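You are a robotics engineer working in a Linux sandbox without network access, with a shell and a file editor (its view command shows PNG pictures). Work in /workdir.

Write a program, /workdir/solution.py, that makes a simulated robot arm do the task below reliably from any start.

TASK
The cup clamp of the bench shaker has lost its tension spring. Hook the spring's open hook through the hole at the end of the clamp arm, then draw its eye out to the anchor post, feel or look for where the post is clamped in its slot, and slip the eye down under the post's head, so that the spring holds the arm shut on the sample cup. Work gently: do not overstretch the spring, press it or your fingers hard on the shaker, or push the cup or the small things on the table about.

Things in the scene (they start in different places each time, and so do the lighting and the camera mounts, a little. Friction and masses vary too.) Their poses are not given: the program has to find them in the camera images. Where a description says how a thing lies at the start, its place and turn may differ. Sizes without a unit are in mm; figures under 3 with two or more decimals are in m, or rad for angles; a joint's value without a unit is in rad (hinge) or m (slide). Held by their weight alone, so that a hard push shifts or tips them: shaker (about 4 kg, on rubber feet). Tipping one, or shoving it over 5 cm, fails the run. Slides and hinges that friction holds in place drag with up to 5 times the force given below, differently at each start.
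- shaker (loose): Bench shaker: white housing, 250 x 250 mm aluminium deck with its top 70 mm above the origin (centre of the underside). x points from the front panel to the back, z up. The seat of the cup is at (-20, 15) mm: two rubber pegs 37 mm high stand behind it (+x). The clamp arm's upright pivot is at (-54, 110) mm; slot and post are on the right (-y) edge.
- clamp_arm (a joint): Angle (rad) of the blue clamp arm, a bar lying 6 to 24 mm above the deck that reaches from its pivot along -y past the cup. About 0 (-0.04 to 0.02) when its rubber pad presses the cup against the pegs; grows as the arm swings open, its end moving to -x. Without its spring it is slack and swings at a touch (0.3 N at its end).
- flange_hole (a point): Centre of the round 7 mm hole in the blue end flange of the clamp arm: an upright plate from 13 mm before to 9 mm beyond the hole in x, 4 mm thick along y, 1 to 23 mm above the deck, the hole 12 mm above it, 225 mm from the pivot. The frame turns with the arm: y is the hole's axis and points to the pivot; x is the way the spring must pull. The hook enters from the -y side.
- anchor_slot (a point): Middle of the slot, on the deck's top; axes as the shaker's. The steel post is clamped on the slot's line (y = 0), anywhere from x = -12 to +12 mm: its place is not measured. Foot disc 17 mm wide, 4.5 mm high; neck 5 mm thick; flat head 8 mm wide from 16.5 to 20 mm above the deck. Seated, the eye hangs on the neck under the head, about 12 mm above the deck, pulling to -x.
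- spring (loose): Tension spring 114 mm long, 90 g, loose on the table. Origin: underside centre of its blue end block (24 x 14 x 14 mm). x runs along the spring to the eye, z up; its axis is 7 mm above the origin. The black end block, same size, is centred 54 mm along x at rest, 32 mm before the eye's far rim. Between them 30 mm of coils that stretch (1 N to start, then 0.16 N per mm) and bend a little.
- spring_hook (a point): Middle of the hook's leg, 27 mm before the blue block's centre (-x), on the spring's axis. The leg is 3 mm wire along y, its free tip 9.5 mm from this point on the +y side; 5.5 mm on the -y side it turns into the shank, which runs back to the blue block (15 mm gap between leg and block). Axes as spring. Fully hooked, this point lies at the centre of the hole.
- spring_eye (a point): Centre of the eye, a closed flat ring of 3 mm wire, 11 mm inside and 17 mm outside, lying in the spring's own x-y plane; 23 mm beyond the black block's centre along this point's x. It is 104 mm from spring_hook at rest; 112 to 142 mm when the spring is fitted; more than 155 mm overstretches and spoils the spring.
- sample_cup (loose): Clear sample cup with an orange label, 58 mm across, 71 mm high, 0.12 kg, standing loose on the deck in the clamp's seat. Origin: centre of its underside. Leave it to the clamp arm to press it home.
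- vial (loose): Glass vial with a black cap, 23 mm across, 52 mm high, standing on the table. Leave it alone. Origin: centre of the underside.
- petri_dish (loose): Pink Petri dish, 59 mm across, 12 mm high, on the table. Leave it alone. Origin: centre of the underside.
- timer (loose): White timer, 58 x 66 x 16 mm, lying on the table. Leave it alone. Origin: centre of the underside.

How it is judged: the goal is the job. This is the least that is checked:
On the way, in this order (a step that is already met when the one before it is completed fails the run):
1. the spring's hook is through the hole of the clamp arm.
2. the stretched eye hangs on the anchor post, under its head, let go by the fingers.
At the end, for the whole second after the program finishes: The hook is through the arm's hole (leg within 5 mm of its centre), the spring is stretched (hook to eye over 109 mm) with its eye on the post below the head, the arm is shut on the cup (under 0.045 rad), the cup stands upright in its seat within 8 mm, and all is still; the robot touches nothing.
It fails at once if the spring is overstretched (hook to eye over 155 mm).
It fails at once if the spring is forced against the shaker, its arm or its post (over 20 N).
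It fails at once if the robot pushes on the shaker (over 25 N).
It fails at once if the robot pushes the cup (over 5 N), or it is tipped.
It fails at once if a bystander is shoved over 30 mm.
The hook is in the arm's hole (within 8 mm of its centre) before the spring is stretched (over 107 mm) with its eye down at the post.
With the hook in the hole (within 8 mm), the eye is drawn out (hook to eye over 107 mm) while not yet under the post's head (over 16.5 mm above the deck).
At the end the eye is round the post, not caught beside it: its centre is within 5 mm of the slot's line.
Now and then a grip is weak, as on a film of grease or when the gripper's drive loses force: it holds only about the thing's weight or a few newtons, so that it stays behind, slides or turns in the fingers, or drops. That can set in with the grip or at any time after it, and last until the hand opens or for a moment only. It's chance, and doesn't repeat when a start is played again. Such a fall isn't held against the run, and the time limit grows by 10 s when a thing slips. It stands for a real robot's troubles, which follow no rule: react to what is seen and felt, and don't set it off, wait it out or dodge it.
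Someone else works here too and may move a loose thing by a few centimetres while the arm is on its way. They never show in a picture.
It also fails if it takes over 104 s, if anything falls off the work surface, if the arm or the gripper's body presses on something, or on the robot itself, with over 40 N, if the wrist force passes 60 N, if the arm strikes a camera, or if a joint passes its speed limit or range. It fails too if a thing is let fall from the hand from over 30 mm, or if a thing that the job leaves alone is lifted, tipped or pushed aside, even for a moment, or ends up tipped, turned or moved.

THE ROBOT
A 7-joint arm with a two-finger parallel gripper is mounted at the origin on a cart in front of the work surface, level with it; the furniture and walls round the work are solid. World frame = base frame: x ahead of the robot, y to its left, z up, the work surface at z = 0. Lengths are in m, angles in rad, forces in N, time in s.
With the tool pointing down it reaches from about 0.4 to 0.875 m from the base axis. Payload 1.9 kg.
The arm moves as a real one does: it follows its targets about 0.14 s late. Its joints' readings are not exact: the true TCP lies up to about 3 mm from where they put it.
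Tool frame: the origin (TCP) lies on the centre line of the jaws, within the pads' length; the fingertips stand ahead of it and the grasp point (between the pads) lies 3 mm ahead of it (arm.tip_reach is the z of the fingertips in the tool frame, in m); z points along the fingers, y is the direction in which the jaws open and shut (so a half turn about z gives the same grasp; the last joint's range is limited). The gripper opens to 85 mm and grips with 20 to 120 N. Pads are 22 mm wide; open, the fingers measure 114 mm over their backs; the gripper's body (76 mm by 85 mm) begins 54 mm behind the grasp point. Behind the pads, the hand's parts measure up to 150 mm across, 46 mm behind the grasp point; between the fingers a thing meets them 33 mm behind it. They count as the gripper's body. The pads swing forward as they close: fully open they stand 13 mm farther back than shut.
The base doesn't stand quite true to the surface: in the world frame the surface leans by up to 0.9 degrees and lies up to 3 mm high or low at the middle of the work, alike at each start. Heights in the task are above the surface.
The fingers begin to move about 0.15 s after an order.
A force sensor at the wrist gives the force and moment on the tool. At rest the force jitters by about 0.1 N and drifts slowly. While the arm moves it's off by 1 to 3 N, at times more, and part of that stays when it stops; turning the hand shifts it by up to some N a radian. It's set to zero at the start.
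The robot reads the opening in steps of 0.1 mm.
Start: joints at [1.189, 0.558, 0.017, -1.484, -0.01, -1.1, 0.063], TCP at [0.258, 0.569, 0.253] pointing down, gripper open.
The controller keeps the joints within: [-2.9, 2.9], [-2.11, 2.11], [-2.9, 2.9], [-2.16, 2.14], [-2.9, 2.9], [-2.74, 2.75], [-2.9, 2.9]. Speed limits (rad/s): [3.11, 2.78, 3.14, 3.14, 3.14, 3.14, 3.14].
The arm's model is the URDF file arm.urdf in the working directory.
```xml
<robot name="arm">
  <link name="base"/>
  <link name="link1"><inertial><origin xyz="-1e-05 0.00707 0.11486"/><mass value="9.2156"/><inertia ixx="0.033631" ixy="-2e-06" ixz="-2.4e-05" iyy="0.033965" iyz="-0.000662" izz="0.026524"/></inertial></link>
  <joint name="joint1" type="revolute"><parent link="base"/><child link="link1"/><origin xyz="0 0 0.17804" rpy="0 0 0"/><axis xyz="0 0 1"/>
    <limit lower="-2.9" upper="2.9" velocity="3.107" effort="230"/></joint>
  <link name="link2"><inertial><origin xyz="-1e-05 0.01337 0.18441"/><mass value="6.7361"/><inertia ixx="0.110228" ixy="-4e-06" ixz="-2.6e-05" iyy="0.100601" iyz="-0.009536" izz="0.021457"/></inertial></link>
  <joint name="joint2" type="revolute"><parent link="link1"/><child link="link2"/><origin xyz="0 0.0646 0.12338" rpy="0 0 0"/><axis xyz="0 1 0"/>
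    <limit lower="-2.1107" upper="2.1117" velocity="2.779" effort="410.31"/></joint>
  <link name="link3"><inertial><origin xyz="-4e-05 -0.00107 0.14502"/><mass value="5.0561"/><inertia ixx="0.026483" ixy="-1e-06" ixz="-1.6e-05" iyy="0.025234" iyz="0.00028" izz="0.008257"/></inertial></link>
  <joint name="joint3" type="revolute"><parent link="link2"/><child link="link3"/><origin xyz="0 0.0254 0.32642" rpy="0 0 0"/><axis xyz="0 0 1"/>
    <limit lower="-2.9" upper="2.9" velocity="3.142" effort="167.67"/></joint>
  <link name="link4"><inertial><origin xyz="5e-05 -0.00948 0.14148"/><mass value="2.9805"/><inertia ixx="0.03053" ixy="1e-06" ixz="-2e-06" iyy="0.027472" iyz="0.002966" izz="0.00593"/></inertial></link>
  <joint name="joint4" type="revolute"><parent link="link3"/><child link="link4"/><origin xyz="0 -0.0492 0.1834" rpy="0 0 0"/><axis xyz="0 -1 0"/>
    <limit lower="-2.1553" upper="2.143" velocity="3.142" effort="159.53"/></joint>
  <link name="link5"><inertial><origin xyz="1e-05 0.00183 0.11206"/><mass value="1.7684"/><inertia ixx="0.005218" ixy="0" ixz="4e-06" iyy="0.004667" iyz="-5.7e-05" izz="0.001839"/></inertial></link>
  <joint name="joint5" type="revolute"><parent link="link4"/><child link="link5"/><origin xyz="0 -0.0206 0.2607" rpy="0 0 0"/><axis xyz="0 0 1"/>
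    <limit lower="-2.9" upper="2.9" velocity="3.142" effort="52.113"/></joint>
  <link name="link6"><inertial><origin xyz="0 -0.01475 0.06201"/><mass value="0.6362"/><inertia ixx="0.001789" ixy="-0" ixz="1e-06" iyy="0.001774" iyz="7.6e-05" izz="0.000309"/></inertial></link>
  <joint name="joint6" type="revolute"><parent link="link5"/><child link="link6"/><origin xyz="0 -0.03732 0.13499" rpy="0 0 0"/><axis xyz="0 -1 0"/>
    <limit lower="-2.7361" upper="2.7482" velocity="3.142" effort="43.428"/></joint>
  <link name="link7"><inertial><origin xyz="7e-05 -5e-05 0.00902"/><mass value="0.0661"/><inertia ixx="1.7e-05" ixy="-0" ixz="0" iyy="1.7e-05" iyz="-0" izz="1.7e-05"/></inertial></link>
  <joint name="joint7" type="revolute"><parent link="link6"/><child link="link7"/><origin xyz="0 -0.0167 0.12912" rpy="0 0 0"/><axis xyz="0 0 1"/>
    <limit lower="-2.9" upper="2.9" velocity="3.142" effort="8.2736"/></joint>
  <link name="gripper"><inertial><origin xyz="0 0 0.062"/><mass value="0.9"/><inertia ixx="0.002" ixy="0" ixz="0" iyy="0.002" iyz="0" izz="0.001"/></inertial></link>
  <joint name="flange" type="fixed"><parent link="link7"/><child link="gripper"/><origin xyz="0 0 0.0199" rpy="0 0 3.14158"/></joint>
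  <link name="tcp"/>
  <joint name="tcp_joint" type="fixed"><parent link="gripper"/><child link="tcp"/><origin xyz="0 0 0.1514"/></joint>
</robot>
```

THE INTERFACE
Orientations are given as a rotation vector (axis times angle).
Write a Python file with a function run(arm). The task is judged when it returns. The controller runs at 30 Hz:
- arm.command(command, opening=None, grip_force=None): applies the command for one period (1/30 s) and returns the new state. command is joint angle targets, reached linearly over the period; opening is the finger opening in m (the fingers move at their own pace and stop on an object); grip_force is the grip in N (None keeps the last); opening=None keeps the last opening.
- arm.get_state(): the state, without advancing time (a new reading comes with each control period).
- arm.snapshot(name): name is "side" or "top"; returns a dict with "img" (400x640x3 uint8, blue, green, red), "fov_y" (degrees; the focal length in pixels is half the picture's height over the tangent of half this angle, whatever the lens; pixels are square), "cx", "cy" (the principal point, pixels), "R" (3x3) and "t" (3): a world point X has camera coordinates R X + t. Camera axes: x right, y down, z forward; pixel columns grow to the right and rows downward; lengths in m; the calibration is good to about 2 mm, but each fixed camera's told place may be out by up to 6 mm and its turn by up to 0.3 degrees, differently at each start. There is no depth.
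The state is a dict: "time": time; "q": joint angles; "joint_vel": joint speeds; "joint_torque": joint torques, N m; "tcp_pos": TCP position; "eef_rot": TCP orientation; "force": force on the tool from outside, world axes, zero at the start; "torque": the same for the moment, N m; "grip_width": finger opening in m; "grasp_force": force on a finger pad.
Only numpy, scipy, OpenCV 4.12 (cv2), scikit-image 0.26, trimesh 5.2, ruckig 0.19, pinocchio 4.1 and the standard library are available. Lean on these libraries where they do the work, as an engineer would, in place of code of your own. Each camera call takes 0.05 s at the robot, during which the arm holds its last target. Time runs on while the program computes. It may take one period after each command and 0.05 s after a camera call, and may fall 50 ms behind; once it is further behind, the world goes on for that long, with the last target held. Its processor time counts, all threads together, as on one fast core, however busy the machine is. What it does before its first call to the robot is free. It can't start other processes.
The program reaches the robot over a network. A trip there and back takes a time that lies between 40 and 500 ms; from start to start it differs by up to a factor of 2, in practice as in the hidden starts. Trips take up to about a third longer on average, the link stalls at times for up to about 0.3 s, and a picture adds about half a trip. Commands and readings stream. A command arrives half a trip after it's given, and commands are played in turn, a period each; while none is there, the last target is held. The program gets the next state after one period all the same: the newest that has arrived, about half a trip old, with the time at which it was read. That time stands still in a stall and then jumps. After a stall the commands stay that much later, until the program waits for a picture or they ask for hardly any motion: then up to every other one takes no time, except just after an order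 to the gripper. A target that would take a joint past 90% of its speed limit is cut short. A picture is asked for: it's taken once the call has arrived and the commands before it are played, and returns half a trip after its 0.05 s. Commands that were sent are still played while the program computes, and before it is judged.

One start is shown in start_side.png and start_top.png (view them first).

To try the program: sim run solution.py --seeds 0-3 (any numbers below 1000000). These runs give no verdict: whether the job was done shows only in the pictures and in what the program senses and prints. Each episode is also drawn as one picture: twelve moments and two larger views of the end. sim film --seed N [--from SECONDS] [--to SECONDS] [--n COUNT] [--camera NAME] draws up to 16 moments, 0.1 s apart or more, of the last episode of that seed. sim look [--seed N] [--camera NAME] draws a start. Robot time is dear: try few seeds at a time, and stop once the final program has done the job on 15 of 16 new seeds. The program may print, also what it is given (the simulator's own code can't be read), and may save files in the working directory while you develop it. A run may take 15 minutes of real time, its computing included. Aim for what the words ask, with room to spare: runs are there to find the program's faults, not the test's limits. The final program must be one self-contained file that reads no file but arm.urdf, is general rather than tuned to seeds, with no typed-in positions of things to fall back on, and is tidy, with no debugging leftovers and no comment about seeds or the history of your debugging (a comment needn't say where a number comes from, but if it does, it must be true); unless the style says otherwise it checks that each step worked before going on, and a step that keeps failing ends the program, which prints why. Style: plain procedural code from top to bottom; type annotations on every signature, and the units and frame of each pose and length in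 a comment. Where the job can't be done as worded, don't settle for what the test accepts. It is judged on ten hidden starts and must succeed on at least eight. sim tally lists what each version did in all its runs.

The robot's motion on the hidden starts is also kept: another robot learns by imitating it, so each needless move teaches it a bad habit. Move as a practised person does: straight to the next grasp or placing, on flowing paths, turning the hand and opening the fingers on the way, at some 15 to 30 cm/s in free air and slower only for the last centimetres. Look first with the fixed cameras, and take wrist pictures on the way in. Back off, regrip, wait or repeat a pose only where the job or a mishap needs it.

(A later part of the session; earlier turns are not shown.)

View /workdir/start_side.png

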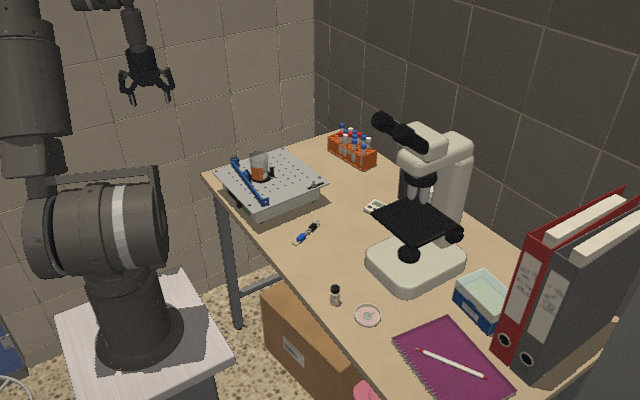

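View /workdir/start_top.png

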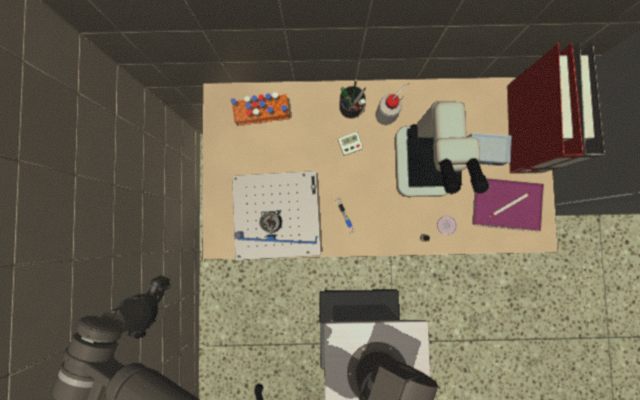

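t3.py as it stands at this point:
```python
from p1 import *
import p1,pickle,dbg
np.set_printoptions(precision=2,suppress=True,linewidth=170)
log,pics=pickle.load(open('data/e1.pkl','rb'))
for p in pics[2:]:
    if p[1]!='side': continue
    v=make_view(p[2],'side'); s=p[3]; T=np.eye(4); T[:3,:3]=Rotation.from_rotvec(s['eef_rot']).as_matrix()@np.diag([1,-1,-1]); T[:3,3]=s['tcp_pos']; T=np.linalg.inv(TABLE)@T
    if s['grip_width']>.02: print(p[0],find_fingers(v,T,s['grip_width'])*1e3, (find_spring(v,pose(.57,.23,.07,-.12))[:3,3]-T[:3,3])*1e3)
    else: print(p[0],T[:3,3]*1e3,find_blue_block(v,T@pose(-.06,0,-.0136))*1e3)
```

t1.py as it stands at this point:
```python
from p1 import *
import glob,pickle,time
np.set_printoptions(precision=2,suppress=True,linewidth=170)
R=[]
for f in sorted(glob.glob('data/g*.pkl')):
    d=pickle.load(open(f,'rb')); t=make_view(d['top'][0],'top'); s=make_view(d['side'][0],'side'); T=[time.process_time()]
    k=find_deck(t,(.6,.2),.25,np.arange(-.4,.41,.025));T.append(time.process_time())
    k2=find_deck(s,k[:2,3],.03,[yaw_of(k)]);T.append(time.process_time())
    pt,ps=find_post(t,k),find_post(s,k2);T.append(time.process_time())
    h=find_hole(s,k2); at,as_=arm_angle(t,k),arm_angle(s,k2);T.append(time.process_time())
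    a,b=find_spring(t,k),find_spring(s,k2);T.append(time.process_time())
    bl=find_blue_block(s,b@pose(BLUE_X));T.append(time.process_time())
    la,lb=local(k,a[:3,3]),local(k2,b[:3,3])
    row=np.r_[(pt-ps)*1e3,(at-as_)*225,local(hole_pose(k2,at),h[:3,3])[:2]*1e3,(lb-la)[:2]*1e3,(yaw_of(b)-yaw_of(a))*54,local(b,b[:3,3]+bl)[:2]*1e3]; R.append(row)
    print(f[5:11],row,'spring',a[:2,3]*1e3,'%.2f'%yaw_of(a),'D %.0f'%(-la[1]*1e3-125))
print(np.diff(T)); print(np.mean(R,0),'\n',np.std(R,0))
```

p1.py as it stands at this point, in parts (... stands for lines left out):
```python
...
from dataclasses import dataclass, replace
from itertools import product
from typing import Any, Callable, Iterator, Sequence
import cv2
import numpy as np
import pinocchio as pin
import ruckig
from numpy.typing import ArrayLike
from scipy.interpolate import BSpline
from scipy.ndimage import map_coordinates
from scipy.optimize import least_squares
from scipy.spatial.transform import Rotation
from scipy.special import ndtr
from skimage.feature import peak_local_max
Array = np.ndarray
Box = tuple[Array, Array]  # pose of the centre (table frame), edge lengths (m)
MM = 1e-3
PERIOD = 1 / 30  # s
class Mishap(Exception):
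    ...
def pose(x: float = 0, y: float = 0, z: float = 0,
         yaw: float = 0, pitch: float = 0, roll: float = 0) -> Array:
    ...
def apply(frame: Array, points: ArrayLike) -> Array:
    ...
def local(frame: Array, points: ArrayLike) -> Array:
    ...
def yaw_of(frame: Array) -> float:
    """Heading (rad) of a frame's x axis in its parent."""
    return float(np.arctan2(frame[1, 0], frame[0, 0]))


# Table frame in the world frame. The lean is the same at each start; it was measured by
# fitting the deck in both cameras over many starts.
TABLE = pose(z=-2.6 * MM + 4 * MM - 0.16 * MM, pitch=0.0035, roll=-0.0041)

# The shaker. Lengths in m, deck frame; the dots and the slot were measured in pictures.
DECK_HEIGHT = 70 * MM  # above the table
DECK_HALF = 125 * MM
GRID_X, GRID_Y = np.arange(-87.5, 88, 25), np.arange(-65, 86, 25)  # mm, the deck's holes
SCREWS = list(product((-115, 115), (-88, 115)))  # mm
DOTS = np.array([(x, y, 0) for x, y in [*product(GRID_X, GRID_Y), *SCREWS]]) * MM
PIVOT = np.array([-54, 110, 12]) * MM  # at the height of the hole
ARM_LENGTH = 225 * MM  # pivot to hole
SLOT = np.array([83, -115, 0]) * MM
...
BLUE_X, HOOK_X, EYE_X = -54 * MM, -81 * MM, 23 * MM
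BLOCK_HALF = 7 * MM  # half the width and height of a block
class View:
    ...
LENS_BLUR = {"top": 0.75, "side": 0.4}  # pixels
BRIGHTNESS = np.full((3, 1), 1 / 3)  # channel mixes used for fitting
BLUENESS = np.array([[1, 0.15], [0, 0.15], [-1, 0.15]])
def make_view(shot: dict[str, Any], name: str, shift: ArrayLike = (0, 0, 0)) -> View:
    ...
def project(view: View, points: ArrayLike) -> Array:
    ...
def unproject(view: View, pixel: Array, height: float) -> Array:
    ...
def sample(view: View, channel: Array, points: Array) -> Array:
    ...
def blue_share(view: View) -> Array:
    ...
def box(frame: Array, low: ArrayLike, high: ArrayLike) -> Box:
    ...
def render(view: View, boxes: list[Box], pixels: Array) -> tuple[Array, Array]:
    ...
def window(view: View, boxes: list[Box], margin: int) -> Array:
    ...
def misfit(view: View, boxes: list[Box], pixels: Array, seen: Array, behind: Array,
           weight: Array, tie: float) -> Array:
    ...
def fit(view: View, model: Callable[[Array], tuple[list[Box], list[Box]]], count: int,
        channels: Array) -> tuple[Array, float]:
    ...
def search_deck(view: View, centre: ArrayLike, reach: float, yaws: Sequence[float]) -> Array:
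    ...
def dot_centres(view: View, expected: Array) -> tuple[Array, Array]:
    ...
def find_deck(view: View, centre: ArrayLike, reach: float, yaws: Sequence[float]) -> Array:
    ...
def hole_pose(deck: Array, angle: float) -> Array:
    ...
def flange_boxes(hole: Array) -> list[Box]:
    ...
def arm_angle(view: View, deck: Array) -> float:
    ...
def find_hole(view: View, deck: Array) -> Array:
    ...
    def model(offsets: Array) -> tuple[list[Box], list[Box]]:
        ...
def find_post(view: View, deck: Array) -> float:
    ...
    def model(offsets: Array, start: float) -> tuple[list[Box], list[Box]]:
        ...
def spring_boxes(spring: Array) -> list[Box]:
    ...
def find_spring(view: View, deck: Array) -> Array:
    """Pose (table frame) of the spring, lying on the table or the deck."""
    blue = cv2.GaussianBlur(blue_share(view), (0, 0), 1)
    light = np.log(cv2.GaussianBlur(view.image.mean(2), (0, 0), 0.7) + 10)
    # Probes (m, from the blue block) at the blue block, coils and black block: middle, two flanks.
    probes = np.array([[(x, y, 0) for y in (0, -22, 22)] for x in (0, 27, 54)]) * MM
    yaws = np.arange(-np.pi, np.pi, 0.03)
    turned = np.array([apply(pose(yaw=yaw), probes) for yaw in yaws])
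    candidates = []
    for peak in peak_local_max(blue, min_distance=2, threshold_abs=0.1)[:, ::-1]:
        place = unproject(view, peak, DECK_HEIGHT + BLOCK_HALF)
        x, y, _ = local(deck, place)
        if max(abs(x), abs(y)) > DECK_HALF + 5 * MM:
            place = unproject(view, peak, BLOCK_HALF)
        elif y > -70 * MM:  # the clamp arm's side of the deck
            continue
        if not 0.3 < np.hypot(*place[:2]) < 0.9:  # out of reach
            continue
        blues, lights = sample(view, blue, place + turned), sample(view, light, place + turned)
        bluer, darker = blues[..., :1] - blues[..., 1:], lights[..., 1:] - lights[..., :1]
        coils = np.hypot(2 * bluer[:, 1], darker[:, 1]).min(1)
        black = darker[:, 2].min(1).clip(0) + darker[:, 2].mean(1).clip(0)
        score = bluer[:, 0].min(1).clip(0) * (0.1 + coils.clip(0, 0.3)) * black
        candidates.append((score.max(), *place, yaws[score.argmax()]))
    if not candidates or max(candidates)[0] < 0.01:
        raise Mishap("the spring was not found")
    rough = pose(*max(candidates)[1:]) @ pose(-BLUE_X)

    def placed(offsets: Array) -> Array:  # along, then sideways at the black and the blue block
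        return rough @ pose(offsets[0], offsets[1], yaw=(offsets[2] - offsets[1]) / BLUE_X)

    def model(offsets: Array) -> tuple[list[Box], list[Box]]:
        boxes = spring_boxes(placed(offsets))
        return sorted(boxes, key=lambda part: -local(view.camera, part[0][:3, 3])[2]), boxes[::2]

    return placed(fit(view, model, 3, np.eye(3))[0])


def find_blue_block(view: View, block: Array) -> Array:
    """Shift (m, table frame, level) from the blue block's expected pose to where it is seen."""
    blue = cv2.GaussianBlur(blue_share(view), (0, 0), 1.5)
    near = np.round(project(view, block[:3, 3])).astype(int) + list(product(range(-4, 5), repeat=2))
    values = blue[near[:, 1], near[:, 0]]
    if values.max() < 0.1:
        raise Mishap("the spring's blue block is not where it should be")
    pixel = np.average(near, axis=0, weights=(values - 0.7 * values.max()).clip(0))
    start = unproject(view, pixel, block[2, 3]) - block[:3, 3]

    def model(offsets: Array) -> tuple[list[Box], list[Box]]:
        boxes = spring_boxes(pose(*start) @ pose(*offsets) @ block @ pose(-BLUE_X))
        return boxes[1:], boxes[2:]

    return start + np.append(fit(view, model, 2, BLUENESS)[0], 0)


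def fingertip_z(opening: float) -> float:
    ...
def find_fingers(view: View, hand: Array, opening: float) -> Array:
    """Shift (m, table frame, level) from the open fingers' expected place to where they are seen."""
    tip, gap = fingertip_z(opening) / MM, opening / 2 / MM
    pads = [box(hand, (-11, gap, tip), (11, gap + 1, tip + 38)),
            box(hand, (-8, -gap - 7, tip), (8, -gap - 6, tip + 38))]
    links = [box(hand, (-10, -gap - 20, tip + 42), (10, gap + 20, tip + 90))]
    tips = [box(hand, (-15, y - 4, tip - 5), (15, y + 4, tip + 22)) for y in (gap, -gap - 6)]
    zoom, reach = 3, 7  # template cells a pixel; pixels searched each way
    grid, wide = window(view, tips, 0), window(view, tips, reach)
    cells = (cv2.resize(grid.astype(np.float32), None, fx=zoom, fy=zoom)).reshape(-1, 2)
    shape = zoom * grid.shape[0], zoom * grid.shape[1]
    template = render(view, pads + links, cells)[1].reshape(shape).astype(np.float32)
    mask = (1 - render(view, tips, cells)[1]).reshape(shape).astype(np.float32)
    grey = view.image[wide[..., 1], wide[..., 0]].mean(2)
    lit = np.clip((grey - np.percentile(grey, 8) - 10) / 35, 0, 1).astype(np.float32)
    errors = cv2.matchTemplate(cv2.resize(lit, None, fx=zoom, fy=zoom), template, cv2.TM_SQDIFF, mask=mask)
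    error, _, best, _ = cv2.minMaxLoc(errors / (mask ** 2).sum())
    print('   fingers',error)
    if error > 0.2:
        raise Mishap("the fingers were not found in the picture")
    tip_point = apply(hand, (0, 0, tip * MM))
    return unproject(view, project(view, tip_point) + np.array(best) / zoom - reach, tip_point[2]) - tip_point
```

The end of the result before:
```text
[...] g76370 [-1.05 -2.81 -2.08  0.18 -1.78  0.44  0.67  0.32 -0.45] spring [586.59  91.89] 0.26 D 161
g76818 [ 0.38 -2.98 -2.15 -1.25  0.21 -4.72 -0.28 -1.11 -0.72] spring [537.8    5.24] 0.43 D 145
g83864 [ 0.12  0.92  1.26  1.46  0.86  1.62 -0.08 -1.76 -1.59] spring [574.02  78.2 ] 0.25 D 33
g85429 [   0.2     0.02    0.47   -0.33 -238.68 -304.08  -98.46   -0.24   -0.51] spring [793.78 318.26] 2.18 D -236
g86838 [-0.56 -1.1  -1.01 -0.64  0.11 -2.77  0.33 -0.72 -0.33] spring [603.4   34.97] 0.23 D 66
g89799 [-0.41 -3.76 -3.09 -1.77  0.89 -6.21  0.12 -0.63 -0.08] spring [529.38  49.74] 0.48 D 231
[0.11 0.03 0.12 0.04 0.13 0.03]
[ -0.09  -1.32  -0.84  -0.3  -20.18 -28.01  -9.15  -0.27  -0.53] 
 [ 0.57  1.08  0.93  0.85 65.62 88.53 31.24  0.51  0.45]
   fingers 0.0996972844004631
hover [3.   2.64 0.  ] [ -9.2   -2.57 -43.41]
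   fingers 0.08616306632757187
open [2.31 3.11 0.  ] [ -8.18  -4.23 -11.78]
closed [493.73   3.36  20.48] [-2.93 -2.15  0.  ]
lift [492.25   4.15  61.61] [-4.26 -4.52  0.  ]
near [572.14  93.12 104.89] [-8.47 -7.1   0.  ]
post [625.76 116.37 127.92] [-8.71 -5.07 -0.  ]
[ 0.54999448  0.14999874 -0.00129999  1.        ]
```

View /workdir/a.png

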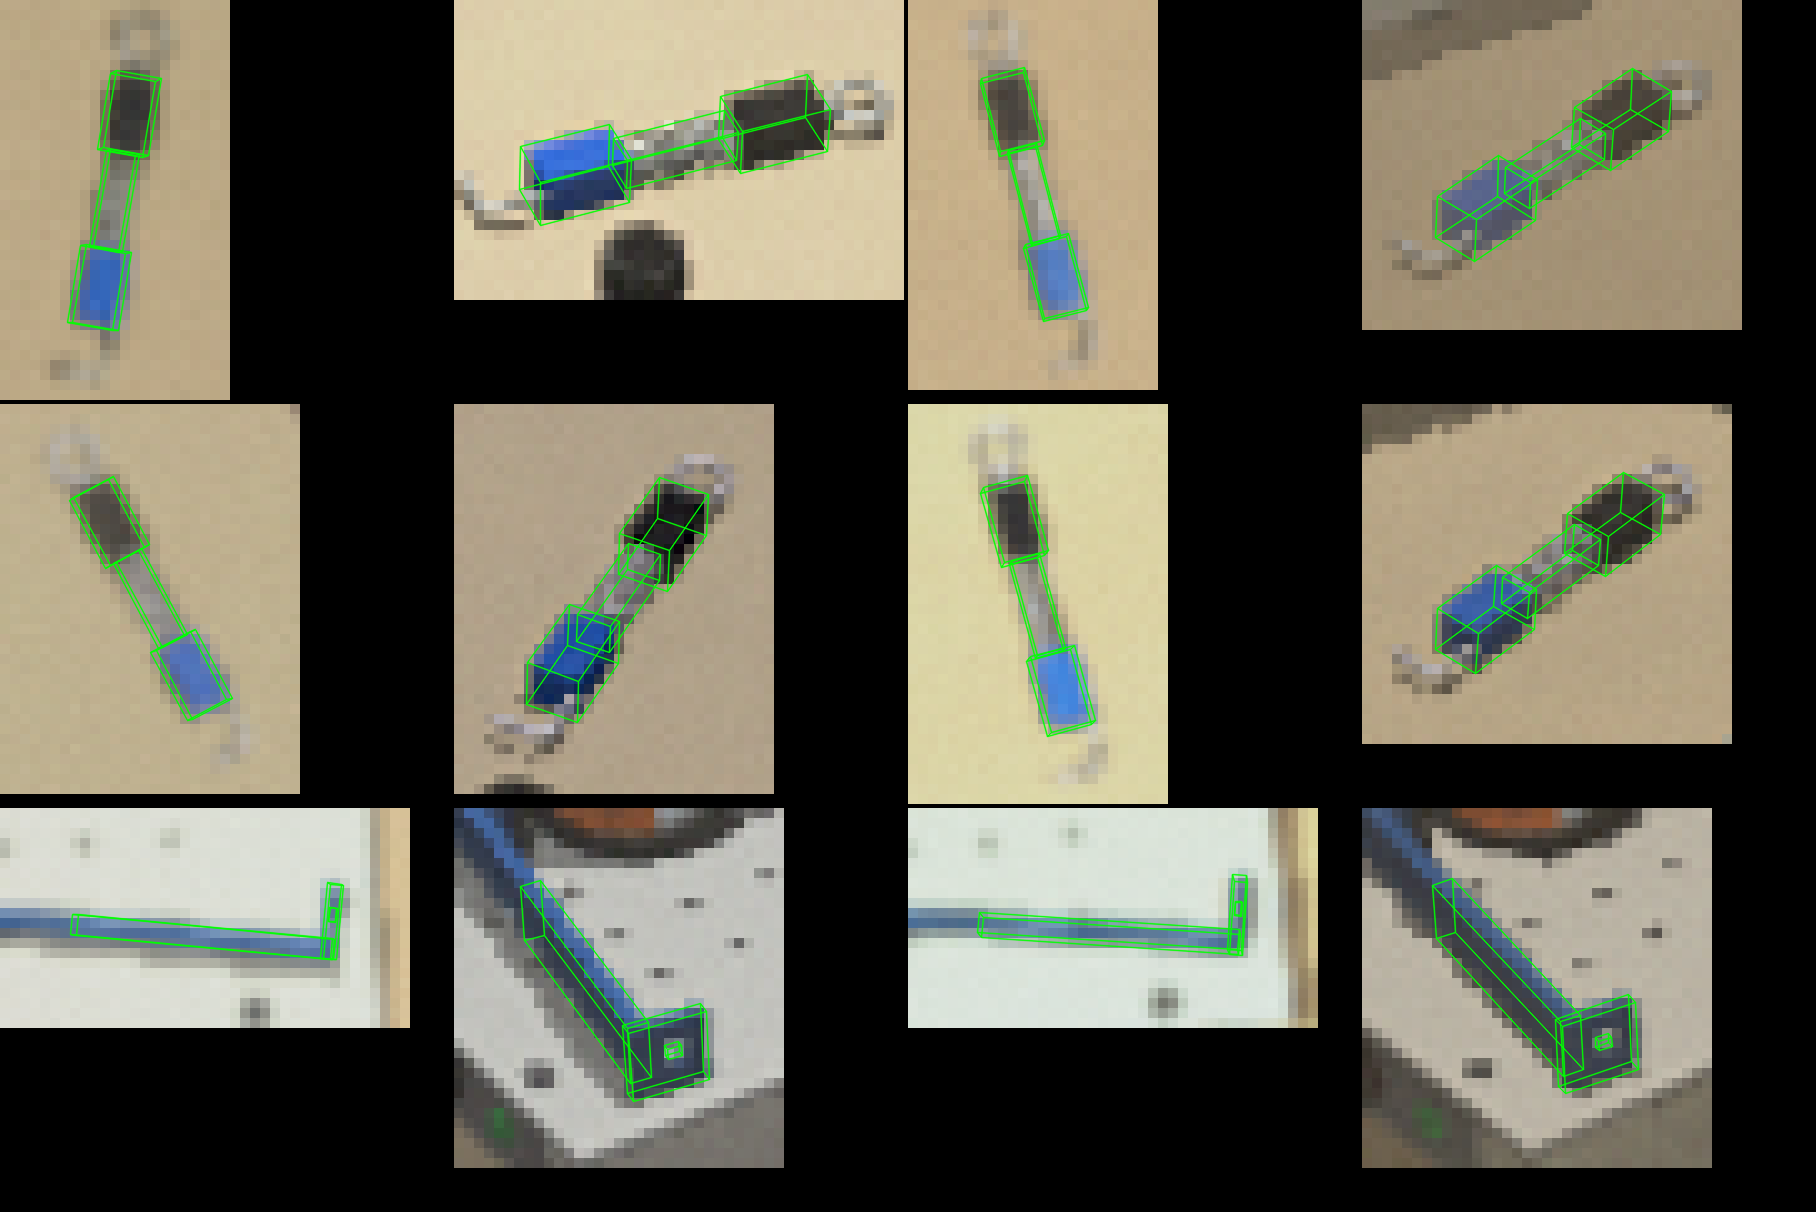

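```bash
cd /workdir; export OMP_NUM_THREADS=1 OPENBLAS_NUM_THREADS=1
cat > t3.py <<'E'
from p1 import *
import p1,pickle,dbg
np.set_printoptions(precision=2,suppress=True,linewidth=170)
log,pics=pickle.load(open('data/e1.pkl','rb')); O=[]
for p in pics[2:]:
    if p[1]!='side': continue
    v=make_view(p[2],'side'); s=p[3]; T=np.eye(4); T[:3,:3]=Rotation.from_rotvec(s['eef_rot']).as_matrix()@np.diag([1,-1,-1]); T[:3,3]=s['tcp_pos']; T=np.linalg.inv(TABLE)@T
    g=s['grip_width']*500; tip=fingertip_z(s['grip_width'])*1e3; v.image=255*(v.image/255)**.6; b=[]
    v0=make_view(p[2],'side')
    if g<10:
        B=T@pose(-.059,0,-.0136); sh=find_blue_block(v0,B); b=spring_boxes(pose(*sh)@B@pose(.054))[2:]; print(p[0],sh*1e3,pin.rpy.matrixToRpy(T[:3,:3])*1e3)
    F=pose(-.0039,-.0022)@T
    O.append(dbg.wire(p1,v,b+[box(F,(-11,g,tip),(11,g+7,tip+37.5)),box(F,(-11,-g-7,tip),(11,-g,tip+37.5))],14,3))
dbg.tile('a.png',O,3)
E
python t3.py
```

View /workdir/a.png

```text
closed [-3.93 -2.18 -0.  ] [ 2.49 -4.94 21.29]
lift [-5.27 -4.54  0.  ] [ 3.74 -2.81 20.84]
near [-9.43 -6.83  0.  ] [   6.59   -2.34 -274.17]
post [-9.71 -4.96 -0.  ] [   2.09   -4.14 -115.72]
```

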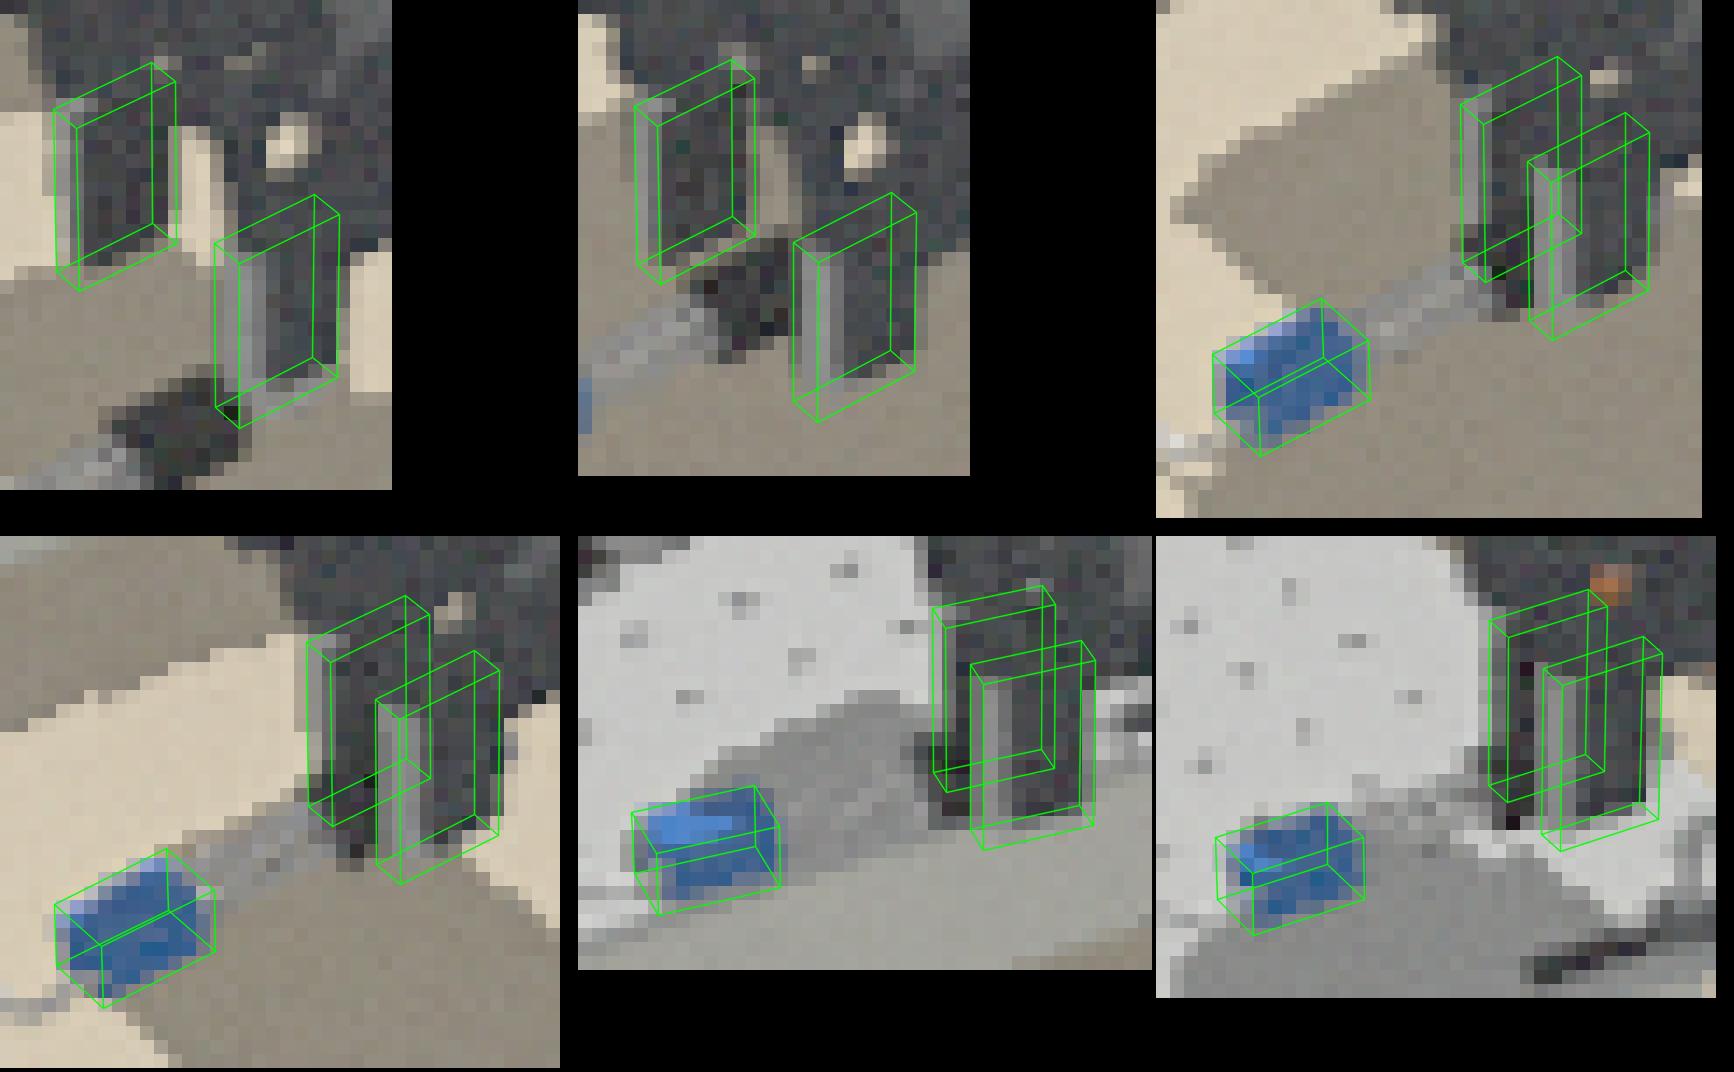

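```bash
cd /workdir; cat > t4.py <<'E'
from p1 import *
import pickle
O=[]
for f in ('13938','83864'):
  d=pickle.load(open(f'data/g{f}.pkl','rb')); row=[]
  for n,sl in(('top',np.s_[80:240,360:520]),('side',np.s_[90:250,340:500])):
    v=make_view(d[n][0],n); im=cv2.resize((255*(v.image[sl]/255)**.6).astype(np.uint8),None,fx=5,fy=5)
    for P,c in (((.56,-.1,.37),(0,0,255)),((.56,-.1,.3),(0,255,0)),((.56,-.15,.37),(255,0,0)),((.61,-.1,.37),(255,0,255)),((.58,-.08,.1),(0,255,255))):
        u=(project(v,P)-[sl[1].start,sl[0].start]+.5)*5; cv2.circle(im,tuple(u.astype(int)),4,c,-1)
    row.append(im)
  O.append(np.hstack(row))
cv2.imwrite('a.png',np.vstack(O))
E
python t4.py
```

View /workdir/a.png

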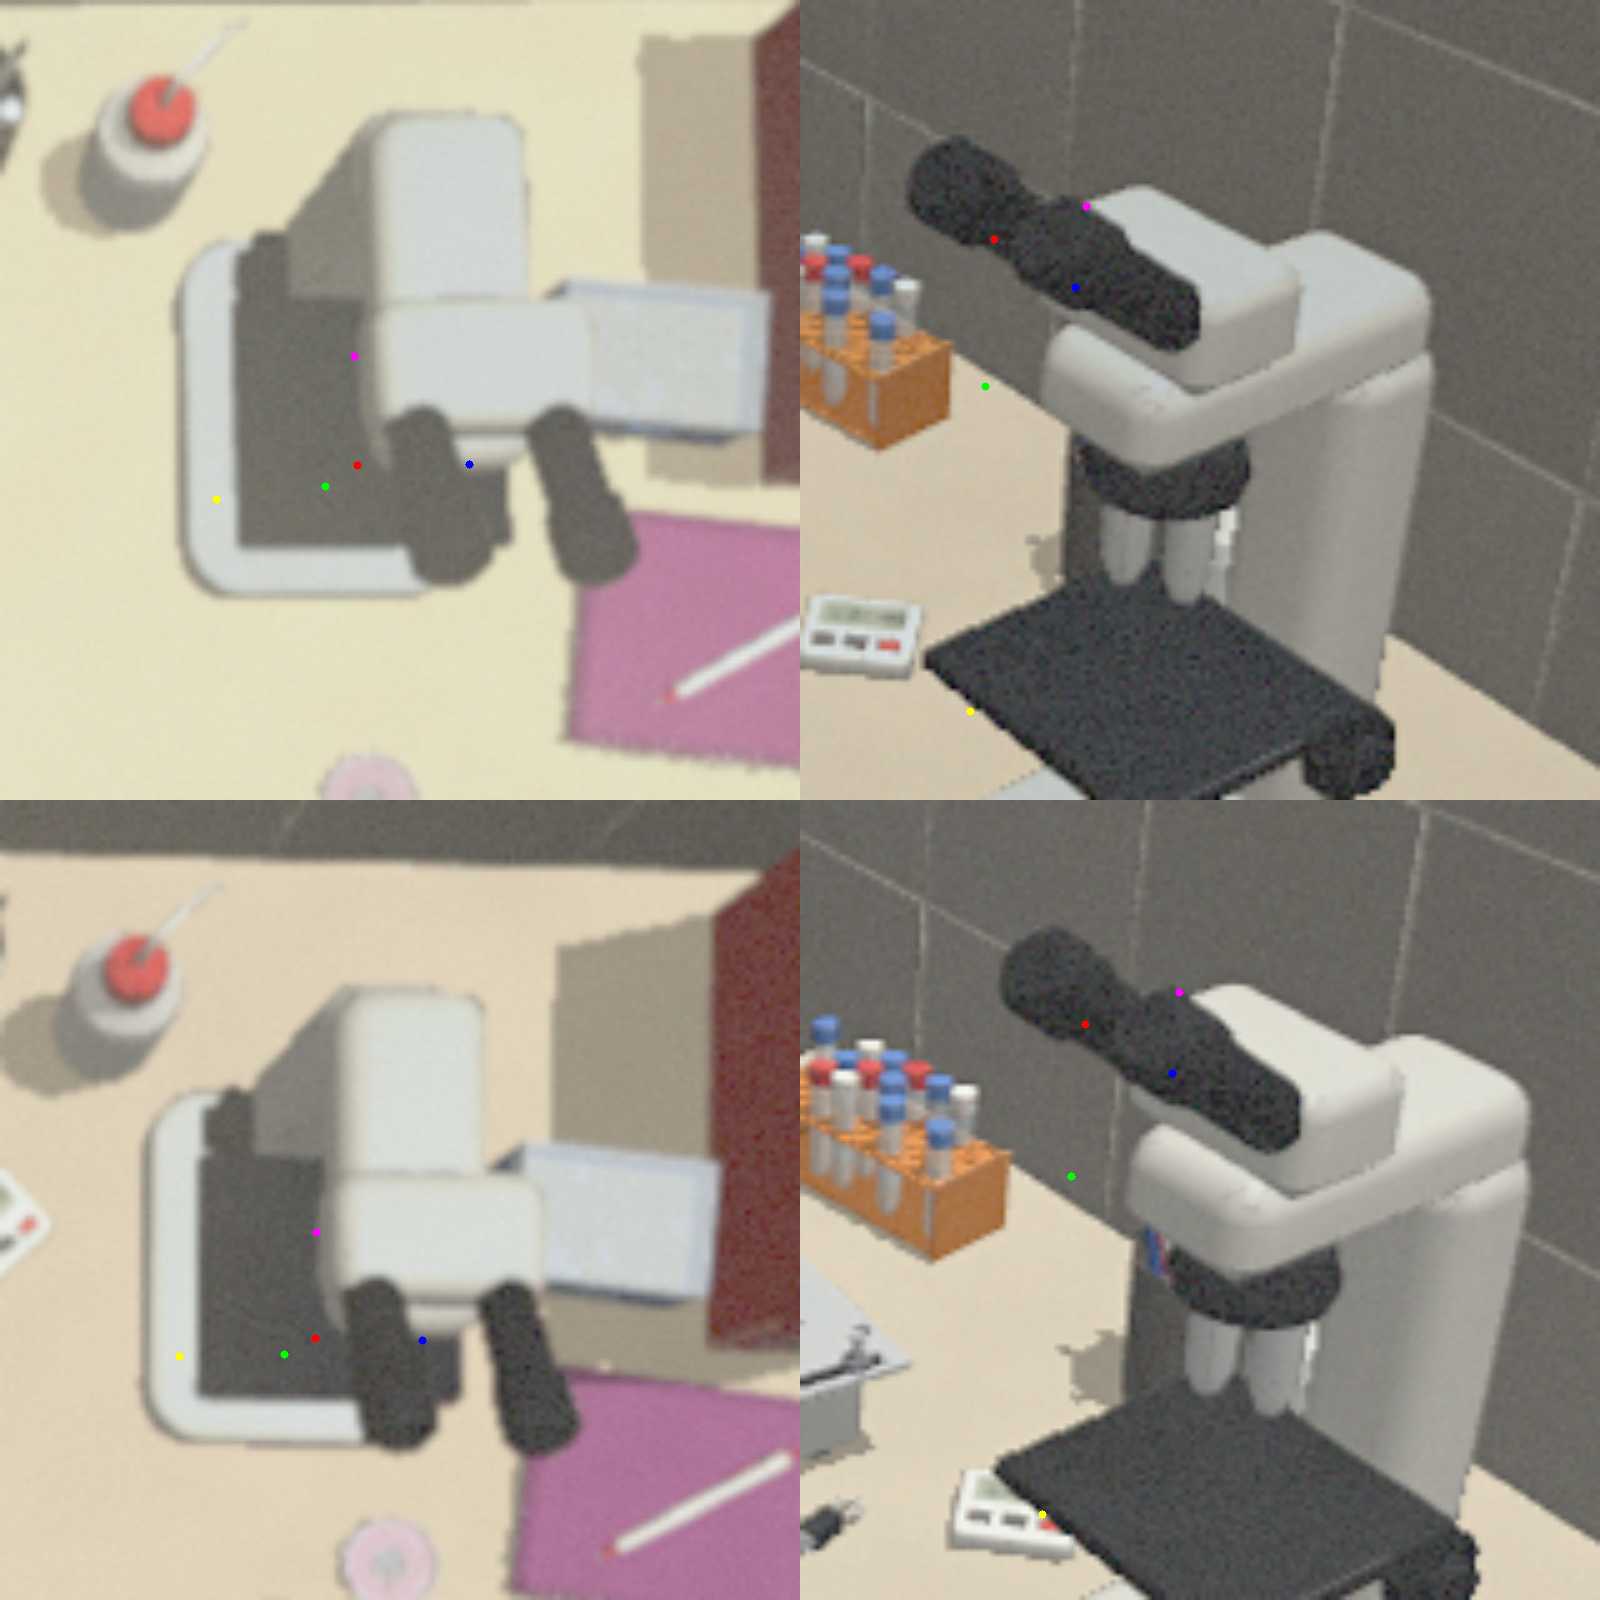

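```bash
cd /workdir; export OMP_NUM_THREADS=1 OPENBLAS_NUM_THREADS=1
python - <<'E'
s=open('p1.py').read()
s=s.replace("pose(z=-2.6 * MM + 4 * MM - 0.16 * MM,","pose(z=1.2 * MM,")
s=s.replace("box(hand, (-8, -gap - 7, tip), (8, -gap - 6, tip + 38))","box(hand, (-4, -gap - 7, tip), (11, -gap - 6, tip + 38))")
s=s.replace("    print('   fingers',error)\n","")
s=s.replace("""        black = darker[:, 2].min(1).clip(0) + darker[:, 2].mean(1).clip(0)
        score = bluer[:, 0].min(1).clip(0) * (0.1 + coils.clip(0, 0.3)) * black
""","""        black = darker[:, 2].min(1).clip(0) + darker[:, 2].mean(1).clip(0)
        plain = blues.min(axis=(1, 2)) > -0.4  # not among orange or red things
        score = bluer[:, 0].min(1).clip(0) * (0.1 + coils.clip(0, 0.3)) * black * plain
""")
s=s.replace("""def find_blue_block(view: View, block: Array) -> Array:""","""def find_blue_block(view: View, block: Array) -> Array:""")
open('p1.py','w').write(s)
E
python t1.py | cut -c1-130
cat > p2.py <<'E'


# ---------------------------------------------------------------- moving

MODEL = pin.buildModelFromUrdf("arm.urdf")
MODEL_DATA = MODEL.createData()
TCP = MODEL.getFrameId("tcp")
HALF_TURN = pose(roll=np.pi)  # between the tool frame and the hand frame
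TURN_RADIUS = 0.15  # m of path that a radian of turning counts for
OPENING = 26 * MM  # round the black block
GRIP = 25.0  # N


@dataclass
class Robot:
    """The arm and what was last asked of it."""
    arm: Any
    state: dict[str, Any]  # newest reading
    joints: Array  # last joint targets, rad
    target: Array  # last target pose of the hand, table frame
    side_shift: Array  # correction to the side camera's told place; m, table frame
    stale: int = 0  # periods since the last new reading


def hand_pose(state: dict[str, Any]) -> Array:
    """Pose of the hand (table frame) in a reading."""
    tool = pose(*state["tcp_pos"])
    tool[:3, :3] = Rotation.from_rotvec(state["eef_rot"]).as_matrix()
    return np.linalg.inv(TABLE) @ tool @ HALF_TURN


def solve_joints(joints: Array, hand: Array) -> Array:
    """Joint angles (rad) near `joints` for a hand pose (table frame), elbow kept upright."""
    goal = TABLE @ hand @ HALF_TURN
    joints, moving = joints.copy(), [0, 1, 3, 4, 5, 6]
    joints[2] *= 0.9
    for _ in range(3):
        jacobian = pin.computeFrameJacobian(MODEL, MODEL_DATA, joints, TCP, pin.LOCAL_WORLD_ALIGNED)
        tool = pin.updateFramePlacement(MODEL, MODEL_DATA, TCP)
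        error = np.append(goal[:3, 3] - tool.translation, pin.log3(goal[:3, :3] @ tool.rotation.T))
        joints[moving] += np.linalg.solve(jacobian[:, moving], error)
    if np.abs(error).max() > MM or (np.abs(joints) > MODEL.upperPositionLimit - 0.03).any():
        raise Mishap("a pose is out of the arm's reach")
    return joints


def step(robot: Robot, hand: Array, opening: float | None = None) -> None:
    """Command a hand pose (table frame) and finger opening (m) for one period."""
    robot.joints, robot.target = solve_joints(robot.joints, hand), hand
    state = robot.arm.command(robot.joints, opening, None if opening is None else GRIP)
    robot.stale = robot.stale + 1 if state["time"] == robot.state["time"] else 0
    robot.state = state


def path(poses: list[Array], speed: float) -> Iterator[Array]:
    """Poses, one a period, from the first to the last, rounding off those between; speed in m/s."""
    points = np.array([[*p[:3, 3], *pin.rpy.matrixToRpy(p[:3, :3])[::-1]] for p in poses])
    degree = min(len(poses) - 1, 2)
    knots = np.pad(np.linspace(0, 1, len(poses) - degree + 1), degree, "edge")
    along = np.linspace(0, 1, 200)
    curve = BSpline(knots, points, degree)
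    strides = np.diff(curve(along), axis=0) * np.repeat((1, TURN_RADIUS), 3)
    lengths = np.append(0, np.cumsum(np.linalg.norm(strides, axis=1) + 1e-9))
    limits, profile = ruckig.InputParameter(1), ruckig.Trajectory(1)
    limits.current_position, limits.target_position = [0], [lengths[-1]]
    limits.max_velocity, limits.max_acceleration, limits.max_jerk = [speed], [0.05 + 2 * speed], [0.5 + 8 * speed]
    ruckig.Ruckig(1).calculate(limits, profile)
    for time in np.arange(PERIOD, profile.duration + PERIOD, PERIOD):
        done = profile.at_time(min(time, profile.duration))[0][0]
        yield pose(*curve(np.interp(done, lengths, along)))


def glide(robot: Robot, poses: list[Array], speed: float, opening: float | None = None) -> None:
    """Move the hand on one smooth path (table frame; m/s), setting the opening (m) on the way."""
    for hand in path([robot.target, *poses], speed):
        step(robot, hand, opening)


def settle(robot: Robot, tolerance: float) -> None:
    """Hold the target until the hand is within `tolerance` (m) of it, 1.5 s at most."""
    for _ in range(45):
        if np.linalg.norm(hand_pose(robot.state)[:3, 3] - robot.target[:3, 3]) < tolerance:
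            return
        step(robot, robot.target)


def mean_wrench(robot: Robot, periods: int) -> Array:
    """Force (N) and moment (N m) on the tool, world axes, averaged while holding still."""
    readings = []
    for _ in range(periods):
        step(robot, robot.target)
        readings.append(np.append(robot.state["force"], robot.state["torque"]))
    return np.mean(readings, axis=0)


def feel_along(robot: Robot, poses: list[Array], speed: float, limit: float) -> bool:
    """Like glide, but stops when the force changes by `limit` (N); True if the end was reached."""
    start = robot.state["force"]
    for hand in path([robot.target, *poses], speed):
        step(robot, hand)
        while robot.stale > 2:  # no feeling while the link stalls
            step(robot, hand)
        if np.linalg.norm(robot.state["force"] - start) > limit:
            return False
    return True


def look(robot: Robot) -> dict[str, Any]:
    """A snapshot from the side camera; the robot's reading is brought up to date with it."""
    shot = robot.arm.snapshot("side")
    robot.state = robot.arm.get_state()
    return shot
E
cat > rec.py <<'E'


# ---- development recorder
import pickle as _pk, traceback as _tb
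class _Rec:
    def __init__(s,arm): s.a=arm; s.log=[]; s.tip_reach=arm.tip_reach
    def command(s,q,o=None,g=None): r=s.a.command(q,o,g); s.log.append(('c',r,np.array(q),o)); return r
    def get_state(s): r=s.a.get_state(); s.log.append(('g',r)); return r
    def snapshot(s,n): r=s.a.snapshot(n); s.log.append(('s',r,n,s.a.get_state())); return r
_run=run
def run(arm):
    np.set_printoptions(precision=2,suppress=True,linewidth=200)
    a=_Rec(arm)
    try: _run(a)
    except BaseException as e:
        print('EXC',_tb.format_exc()[-500:]); raise
    finally:
        t=[e for e in a.log if e[0]=='s' and e[2]=='top'][0][1]['t']; k='%05d'%(abs(t[0])*1e7%1e5)
        _pk.dump(a.log,open(f'data/{TAG}_{k}.pkl','wb')); print('log',k)
E
cat > e3.py <<'E'
TAG='e3'
def run(arm):
    s=arm.get_state(); r=Robot(arm,s,s['q'].copy(),hand_pose(s),np.zeros(3))
    top=make_view(arm.snapshot('top'),'top'); side=make_view(look(r),'side')
    deck=find_deck(top,(.6,.2),.25,np.arange(-.4,.41,.025)); sp=find_spring(top,deck)
    hov=sp@pose(z=.065); glide(r,[hov@pose(z=.18),hov],.3,OPENING); settle(r,1*MM)
    shot=look(r); sh=find_fingers(make_view(shot,'side'),hand_pose(r.state),r.state['grip_width']); r.side_shift-=sh; print('fingers',sh*1e3)
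    v=make_view(shot,'side',r.side_shift); deck=find_deck(v,deck[:2,3],.05,[yaw_of(deck)]); sp=find_spring(v,deck)
    # touch the table with the open fingers
    glide(r,[sp@pose(z=.020)],.08); settle(r,.5*MM)
    ok=feel_along(r,[sp@pose(z=.008)],.0025,2.5); z=hand_pose(r.state)[2,3]+fingertip_z(r.state['grip_width']); print('table touch, tip z',z*1e3,r.state['force'])
    glide(r,[sp@pose(z=.028)],.05); glide(r,[sp@pose(z=.0185+z)],.05); settle(r,.4*MM); look(r)
    for i in range(25): step(r,r.target,0.)
    look(r); H=hand_pose(r.state); hold=local(H,sp[:3,3])+[0,0,z]; print('hold',hold*1e3,r.state['grip_width']); hold[1]=0
    glide(r,[r.target@pose(z=.025)],.1); settle(r,.4*MM); look(r)
    # roll and pitch free in the air: sag check
    hole=find_hole(v,deck); G=lambda x,y,z,a=0:hole@pose(x*MM,y*MM,z*MM,a)@pose(.081)@pose(*-hold)
    glide(r,[pose(z=.1)@r.target,G(0,-40,9),G(0,-22,7)],.2); settle(r,.4*MM); look(r)
    for g in ((2,-25,8),(4,-21,12,.05),(-3,-19,10,.1),(30,-10,25,.1),(60,0,32,.12),(0,-22,7)):
        glide(r,[G(*g)],.08); settle(r,.4*MM); look(r)
E
cat p1.py p2.py e3.py rec.py > dev.py; sim run dev.py --seeds 0-3
```

```text
g0.pkl [-0.24 -0.14  0.2   0.06  0.6  -1.03 -0.93 -0.16  0.02] spring [492.89   4.62] 0.04 D 117
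g02200 [-0.01 -2.35 -1.43 -0.67 -1.59 -1.88  0.73 -0.09 -0.84] spring [514.1  54.2] 0.19 D 163
g1.pkl [-0.77 -2.36 -1.67 -1.98 -2.06 -2.96 -0.76 -0.13  0.23] spring [579.82  26.66] -0.09 D 151
g10082 [-0.6  -0.83 -0.22  0.1  -0.63  0.1   1.22 -0.45 -0.82] spring [609.82  19.42] 0.04 D 197
g10963 [-0.44 -0.21 -0.08 -0.64 -0.87 -0.97  0.75  0.03 -0.77] spring [520.57  36.32] 0.22 D 146
g13938 [ 1.3  -0.83 -0.55  0.37 -0.48  0.5   0.68 -0.31 -1.01] spring [504.11 116.72] -0.04 D 22
g2.pkl [-0.44 -0.85 -0.05  0.56 -0.3   0.33  0.03  0.53 -1.19] spring [616.09 -17.78] -0.42 D 133
g21132 [ 0.77 -0.97 -0.45 -0.48  1.08 -1.77 -0.83 -0.71 -0.73] spring [594.38  86.89] 0.77 D 44
g3.pkl [-0.51 -1.05 -0.44  1.19  0.23  4.78  0.12  0.16 -0.76] spring [558.23 -37.64] -0.16 D 289
g35939 [ 0.62 -1.54 -0.86 -0.21 -0.   -1.16  0.14 -0.19 -0.67] spring [503.04 -27.84] -0.20 D 197
g37122 [-0.78 -1.05 -0.55  0.02 -1.15 -1.88  0.4   0.34 -0.25] spring [564.36  37.3 ] 0.21 D 135
g43839 [ 0.57 -0.04 -0.23  0.29  0.23  0.34  0.15 -0.24 -0.32] spring [547.26  64.94] 0.10 D 93
g46396 [ 0.07 -1.86 -1.56 -0.99 -0.16 -2.38  0.66 -0.61 -0.55] spring [579.99  94.71] 0.23 D 40
g47034 [-0.09 -0.67 -0.55 -1.17 -1.01 -2.21  0.14  0.06 -0.15] spring [497.94   8.32] -0.28 D 117
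g48364 [ 0.02 -1.66 -1.1   0.26 -1.11  0.3   0.3  -0.05 -0.51] spring [500.95  13.97] 0.32 D 233
g65805 [ 0.43 -1.08 -1.01 -0.9   0.03 -2.75  0.73  0.16 -0.18] spring [589.31 -18.38] -0.59 D 115
g73461 [-0.7  -2.26 -1.25  0.47 -0.71  0.35 -0.07  0.16  0.46] spring [521.6    8.48] -0.17 D 77
g73778 [-0.05 -2.21 -1.73 -1.33 -0.98 -1.52  0.15 -0.81 -0.99] spring [512.35 -23.11] 0.51 D 276
g76370 [-1.05 -2.81 -2.08  0.17 -1.78  0.43  0.67  0.32 -0.45] spring [586.59  91.89] 0.26 D 161
g76818 [ 0.4  -2.99 -2.16 -1.26  0.21 -4.74 -0.29 -1.11 -0.72] spring [537.8    5.23] 0.43 D 145
g83864 [ 0.12  0.91  1.26  1.45  0.86  1.61 -0.08 -1.76 -1.59] spring [574.03  78.2 ] 0.25 D 33
g85429 [ 0.17  0.02  0.47 -0.33 -0.91 -0.74  0.88 -0.24 -0.51] spring [538.71  29.31] 0.34 D 67
g86838 [-0.65 -1.1  -1.01 -0.64  0.11 -2.78  0.33 -0.72 -0.33] spring [603.41  34.97] 0.23 D 66
g89799 [-0.38 -3.77 -3.09 -1.77  0.89 -6.21  0.12 -0.63 -0.08] spring [529.38  49.74] 0.48 D 231
[0.11 0.03 0.14 0.05 0.13 0.04]
[-0.09 -1.32 -0.84 -0.31 -0.4  -1.09  0.22 -0.27 -0.53] 
 [0.56 1.08 0.93 0.85 0.84 2.14 0.53 0.51 0.45]
seed 0: ran (35.44 s, 0.2 s of it while the program computed)
  peaks (forces smoothed over 0.04 s; joint_speed as a share of its limit): {'wrist_N': 22.13, 'joint_speed': 0.25}
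  printed:
    fingers [-0.56  2.04  0.  ]
    table touch, tip z -1.371835029119136 [ 1.1  -3.19  5.8 ]
    hold [ -0.72   0.46 -18.85] 0.013068
    log 11795
seed 1: stopped at 17.17 s: the arm or the gripper's body pressed on something with over 40 N (gripper body on microscope_c4) (17.17 s, 0.25 s of it while the program computed)
  peaks (forces smoothed over 0.04 s; joint_speed as a share of its limit): {'wrist_N': 46.52, 'joint_speed': 0.17}
  printed:
    fingers [ 5.99 -0.85  0.  ]
    table touch, tip z -1.56920064317808 [-2.    1.02  4.41]
    hold [ -0.48  -0.2  -18.75] 0.013068
    EXC , hand, opening)
        ~~~~^^^^^^^^^^^^^^^^^^^^^^
      File "/workdir/dev.py", line 472, in step
        state = robot.arm.command(robot.joints, opening, None if opening is None else GRIP)
      File "/workdir/dev.py", line 561, in command
        def command(s,q,o=None,g=None): r=s.a.command(q,o,g); s.log.append(('c',r,np.array(q),o)); return r
                                          ~~~~~~~~~~~^^^^^^^
    Over: ended
    
    log 50297
seed 2: ran (34.3 s, 0.31 s of it while the program computed)
  peaks (forces smoothed over 0.04 s; joint_speed as a share of its limit): {'wrist_N': 11.03, 'joint_speed': 0.18}; upsets: ['spring was moved 19 mm at 3.1 s']
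  printed:
    fingers [10.29 13.43  0.  ]
    table touch, tip z -1.5565725456053656 [-0.72  0.03  2.86]
    hold [ -0.47   0.01 -18.72] 0.013068
    log 64438
seed 3: stopped at 3.87 s: the arm or the gripper's body pressed on something with over 40 N (gripper body on microscope_c4) (3.87 s, 0.18 s of it while the program computed)
  peaks (forces smoothed over 0.04 s; joint_speed as a share of its limit): {'wrist_N': 47.71, 'joint_speed': 0.19}; upsets: ['spring was moved 25 mm at 2.9 s']
  printed:
    EXC , hand, opening)
        ~~~~^^^^^^^^^^^^^^^^^^^^^^
      File "/workdir/dev.py", line 472, in step
        state = robot.arm.command(robot.joints, opening, None if opening is None else GRIP)
      File "/workdir/dev.py", line 561, in command
        def command(s,q,o=None,g=None): r=s.a.command(q,o,g); s.log.append(('c',r,np.array(q),o)); return r
                                          ~~~~~~~~~~~^^^^^^^
    Over: ended
    
    log 63934
seed 0 drawn, picture: /workdir/pics/film_31_0.png
seed 1 drawn, picture: /workdir/pics/film_31_1.png
seed 2 drawn, picture: /workdir/pics/film_31_2.png
seed 3 drawn, picture: /workdir/pics/film_31_3.png
4 run
```

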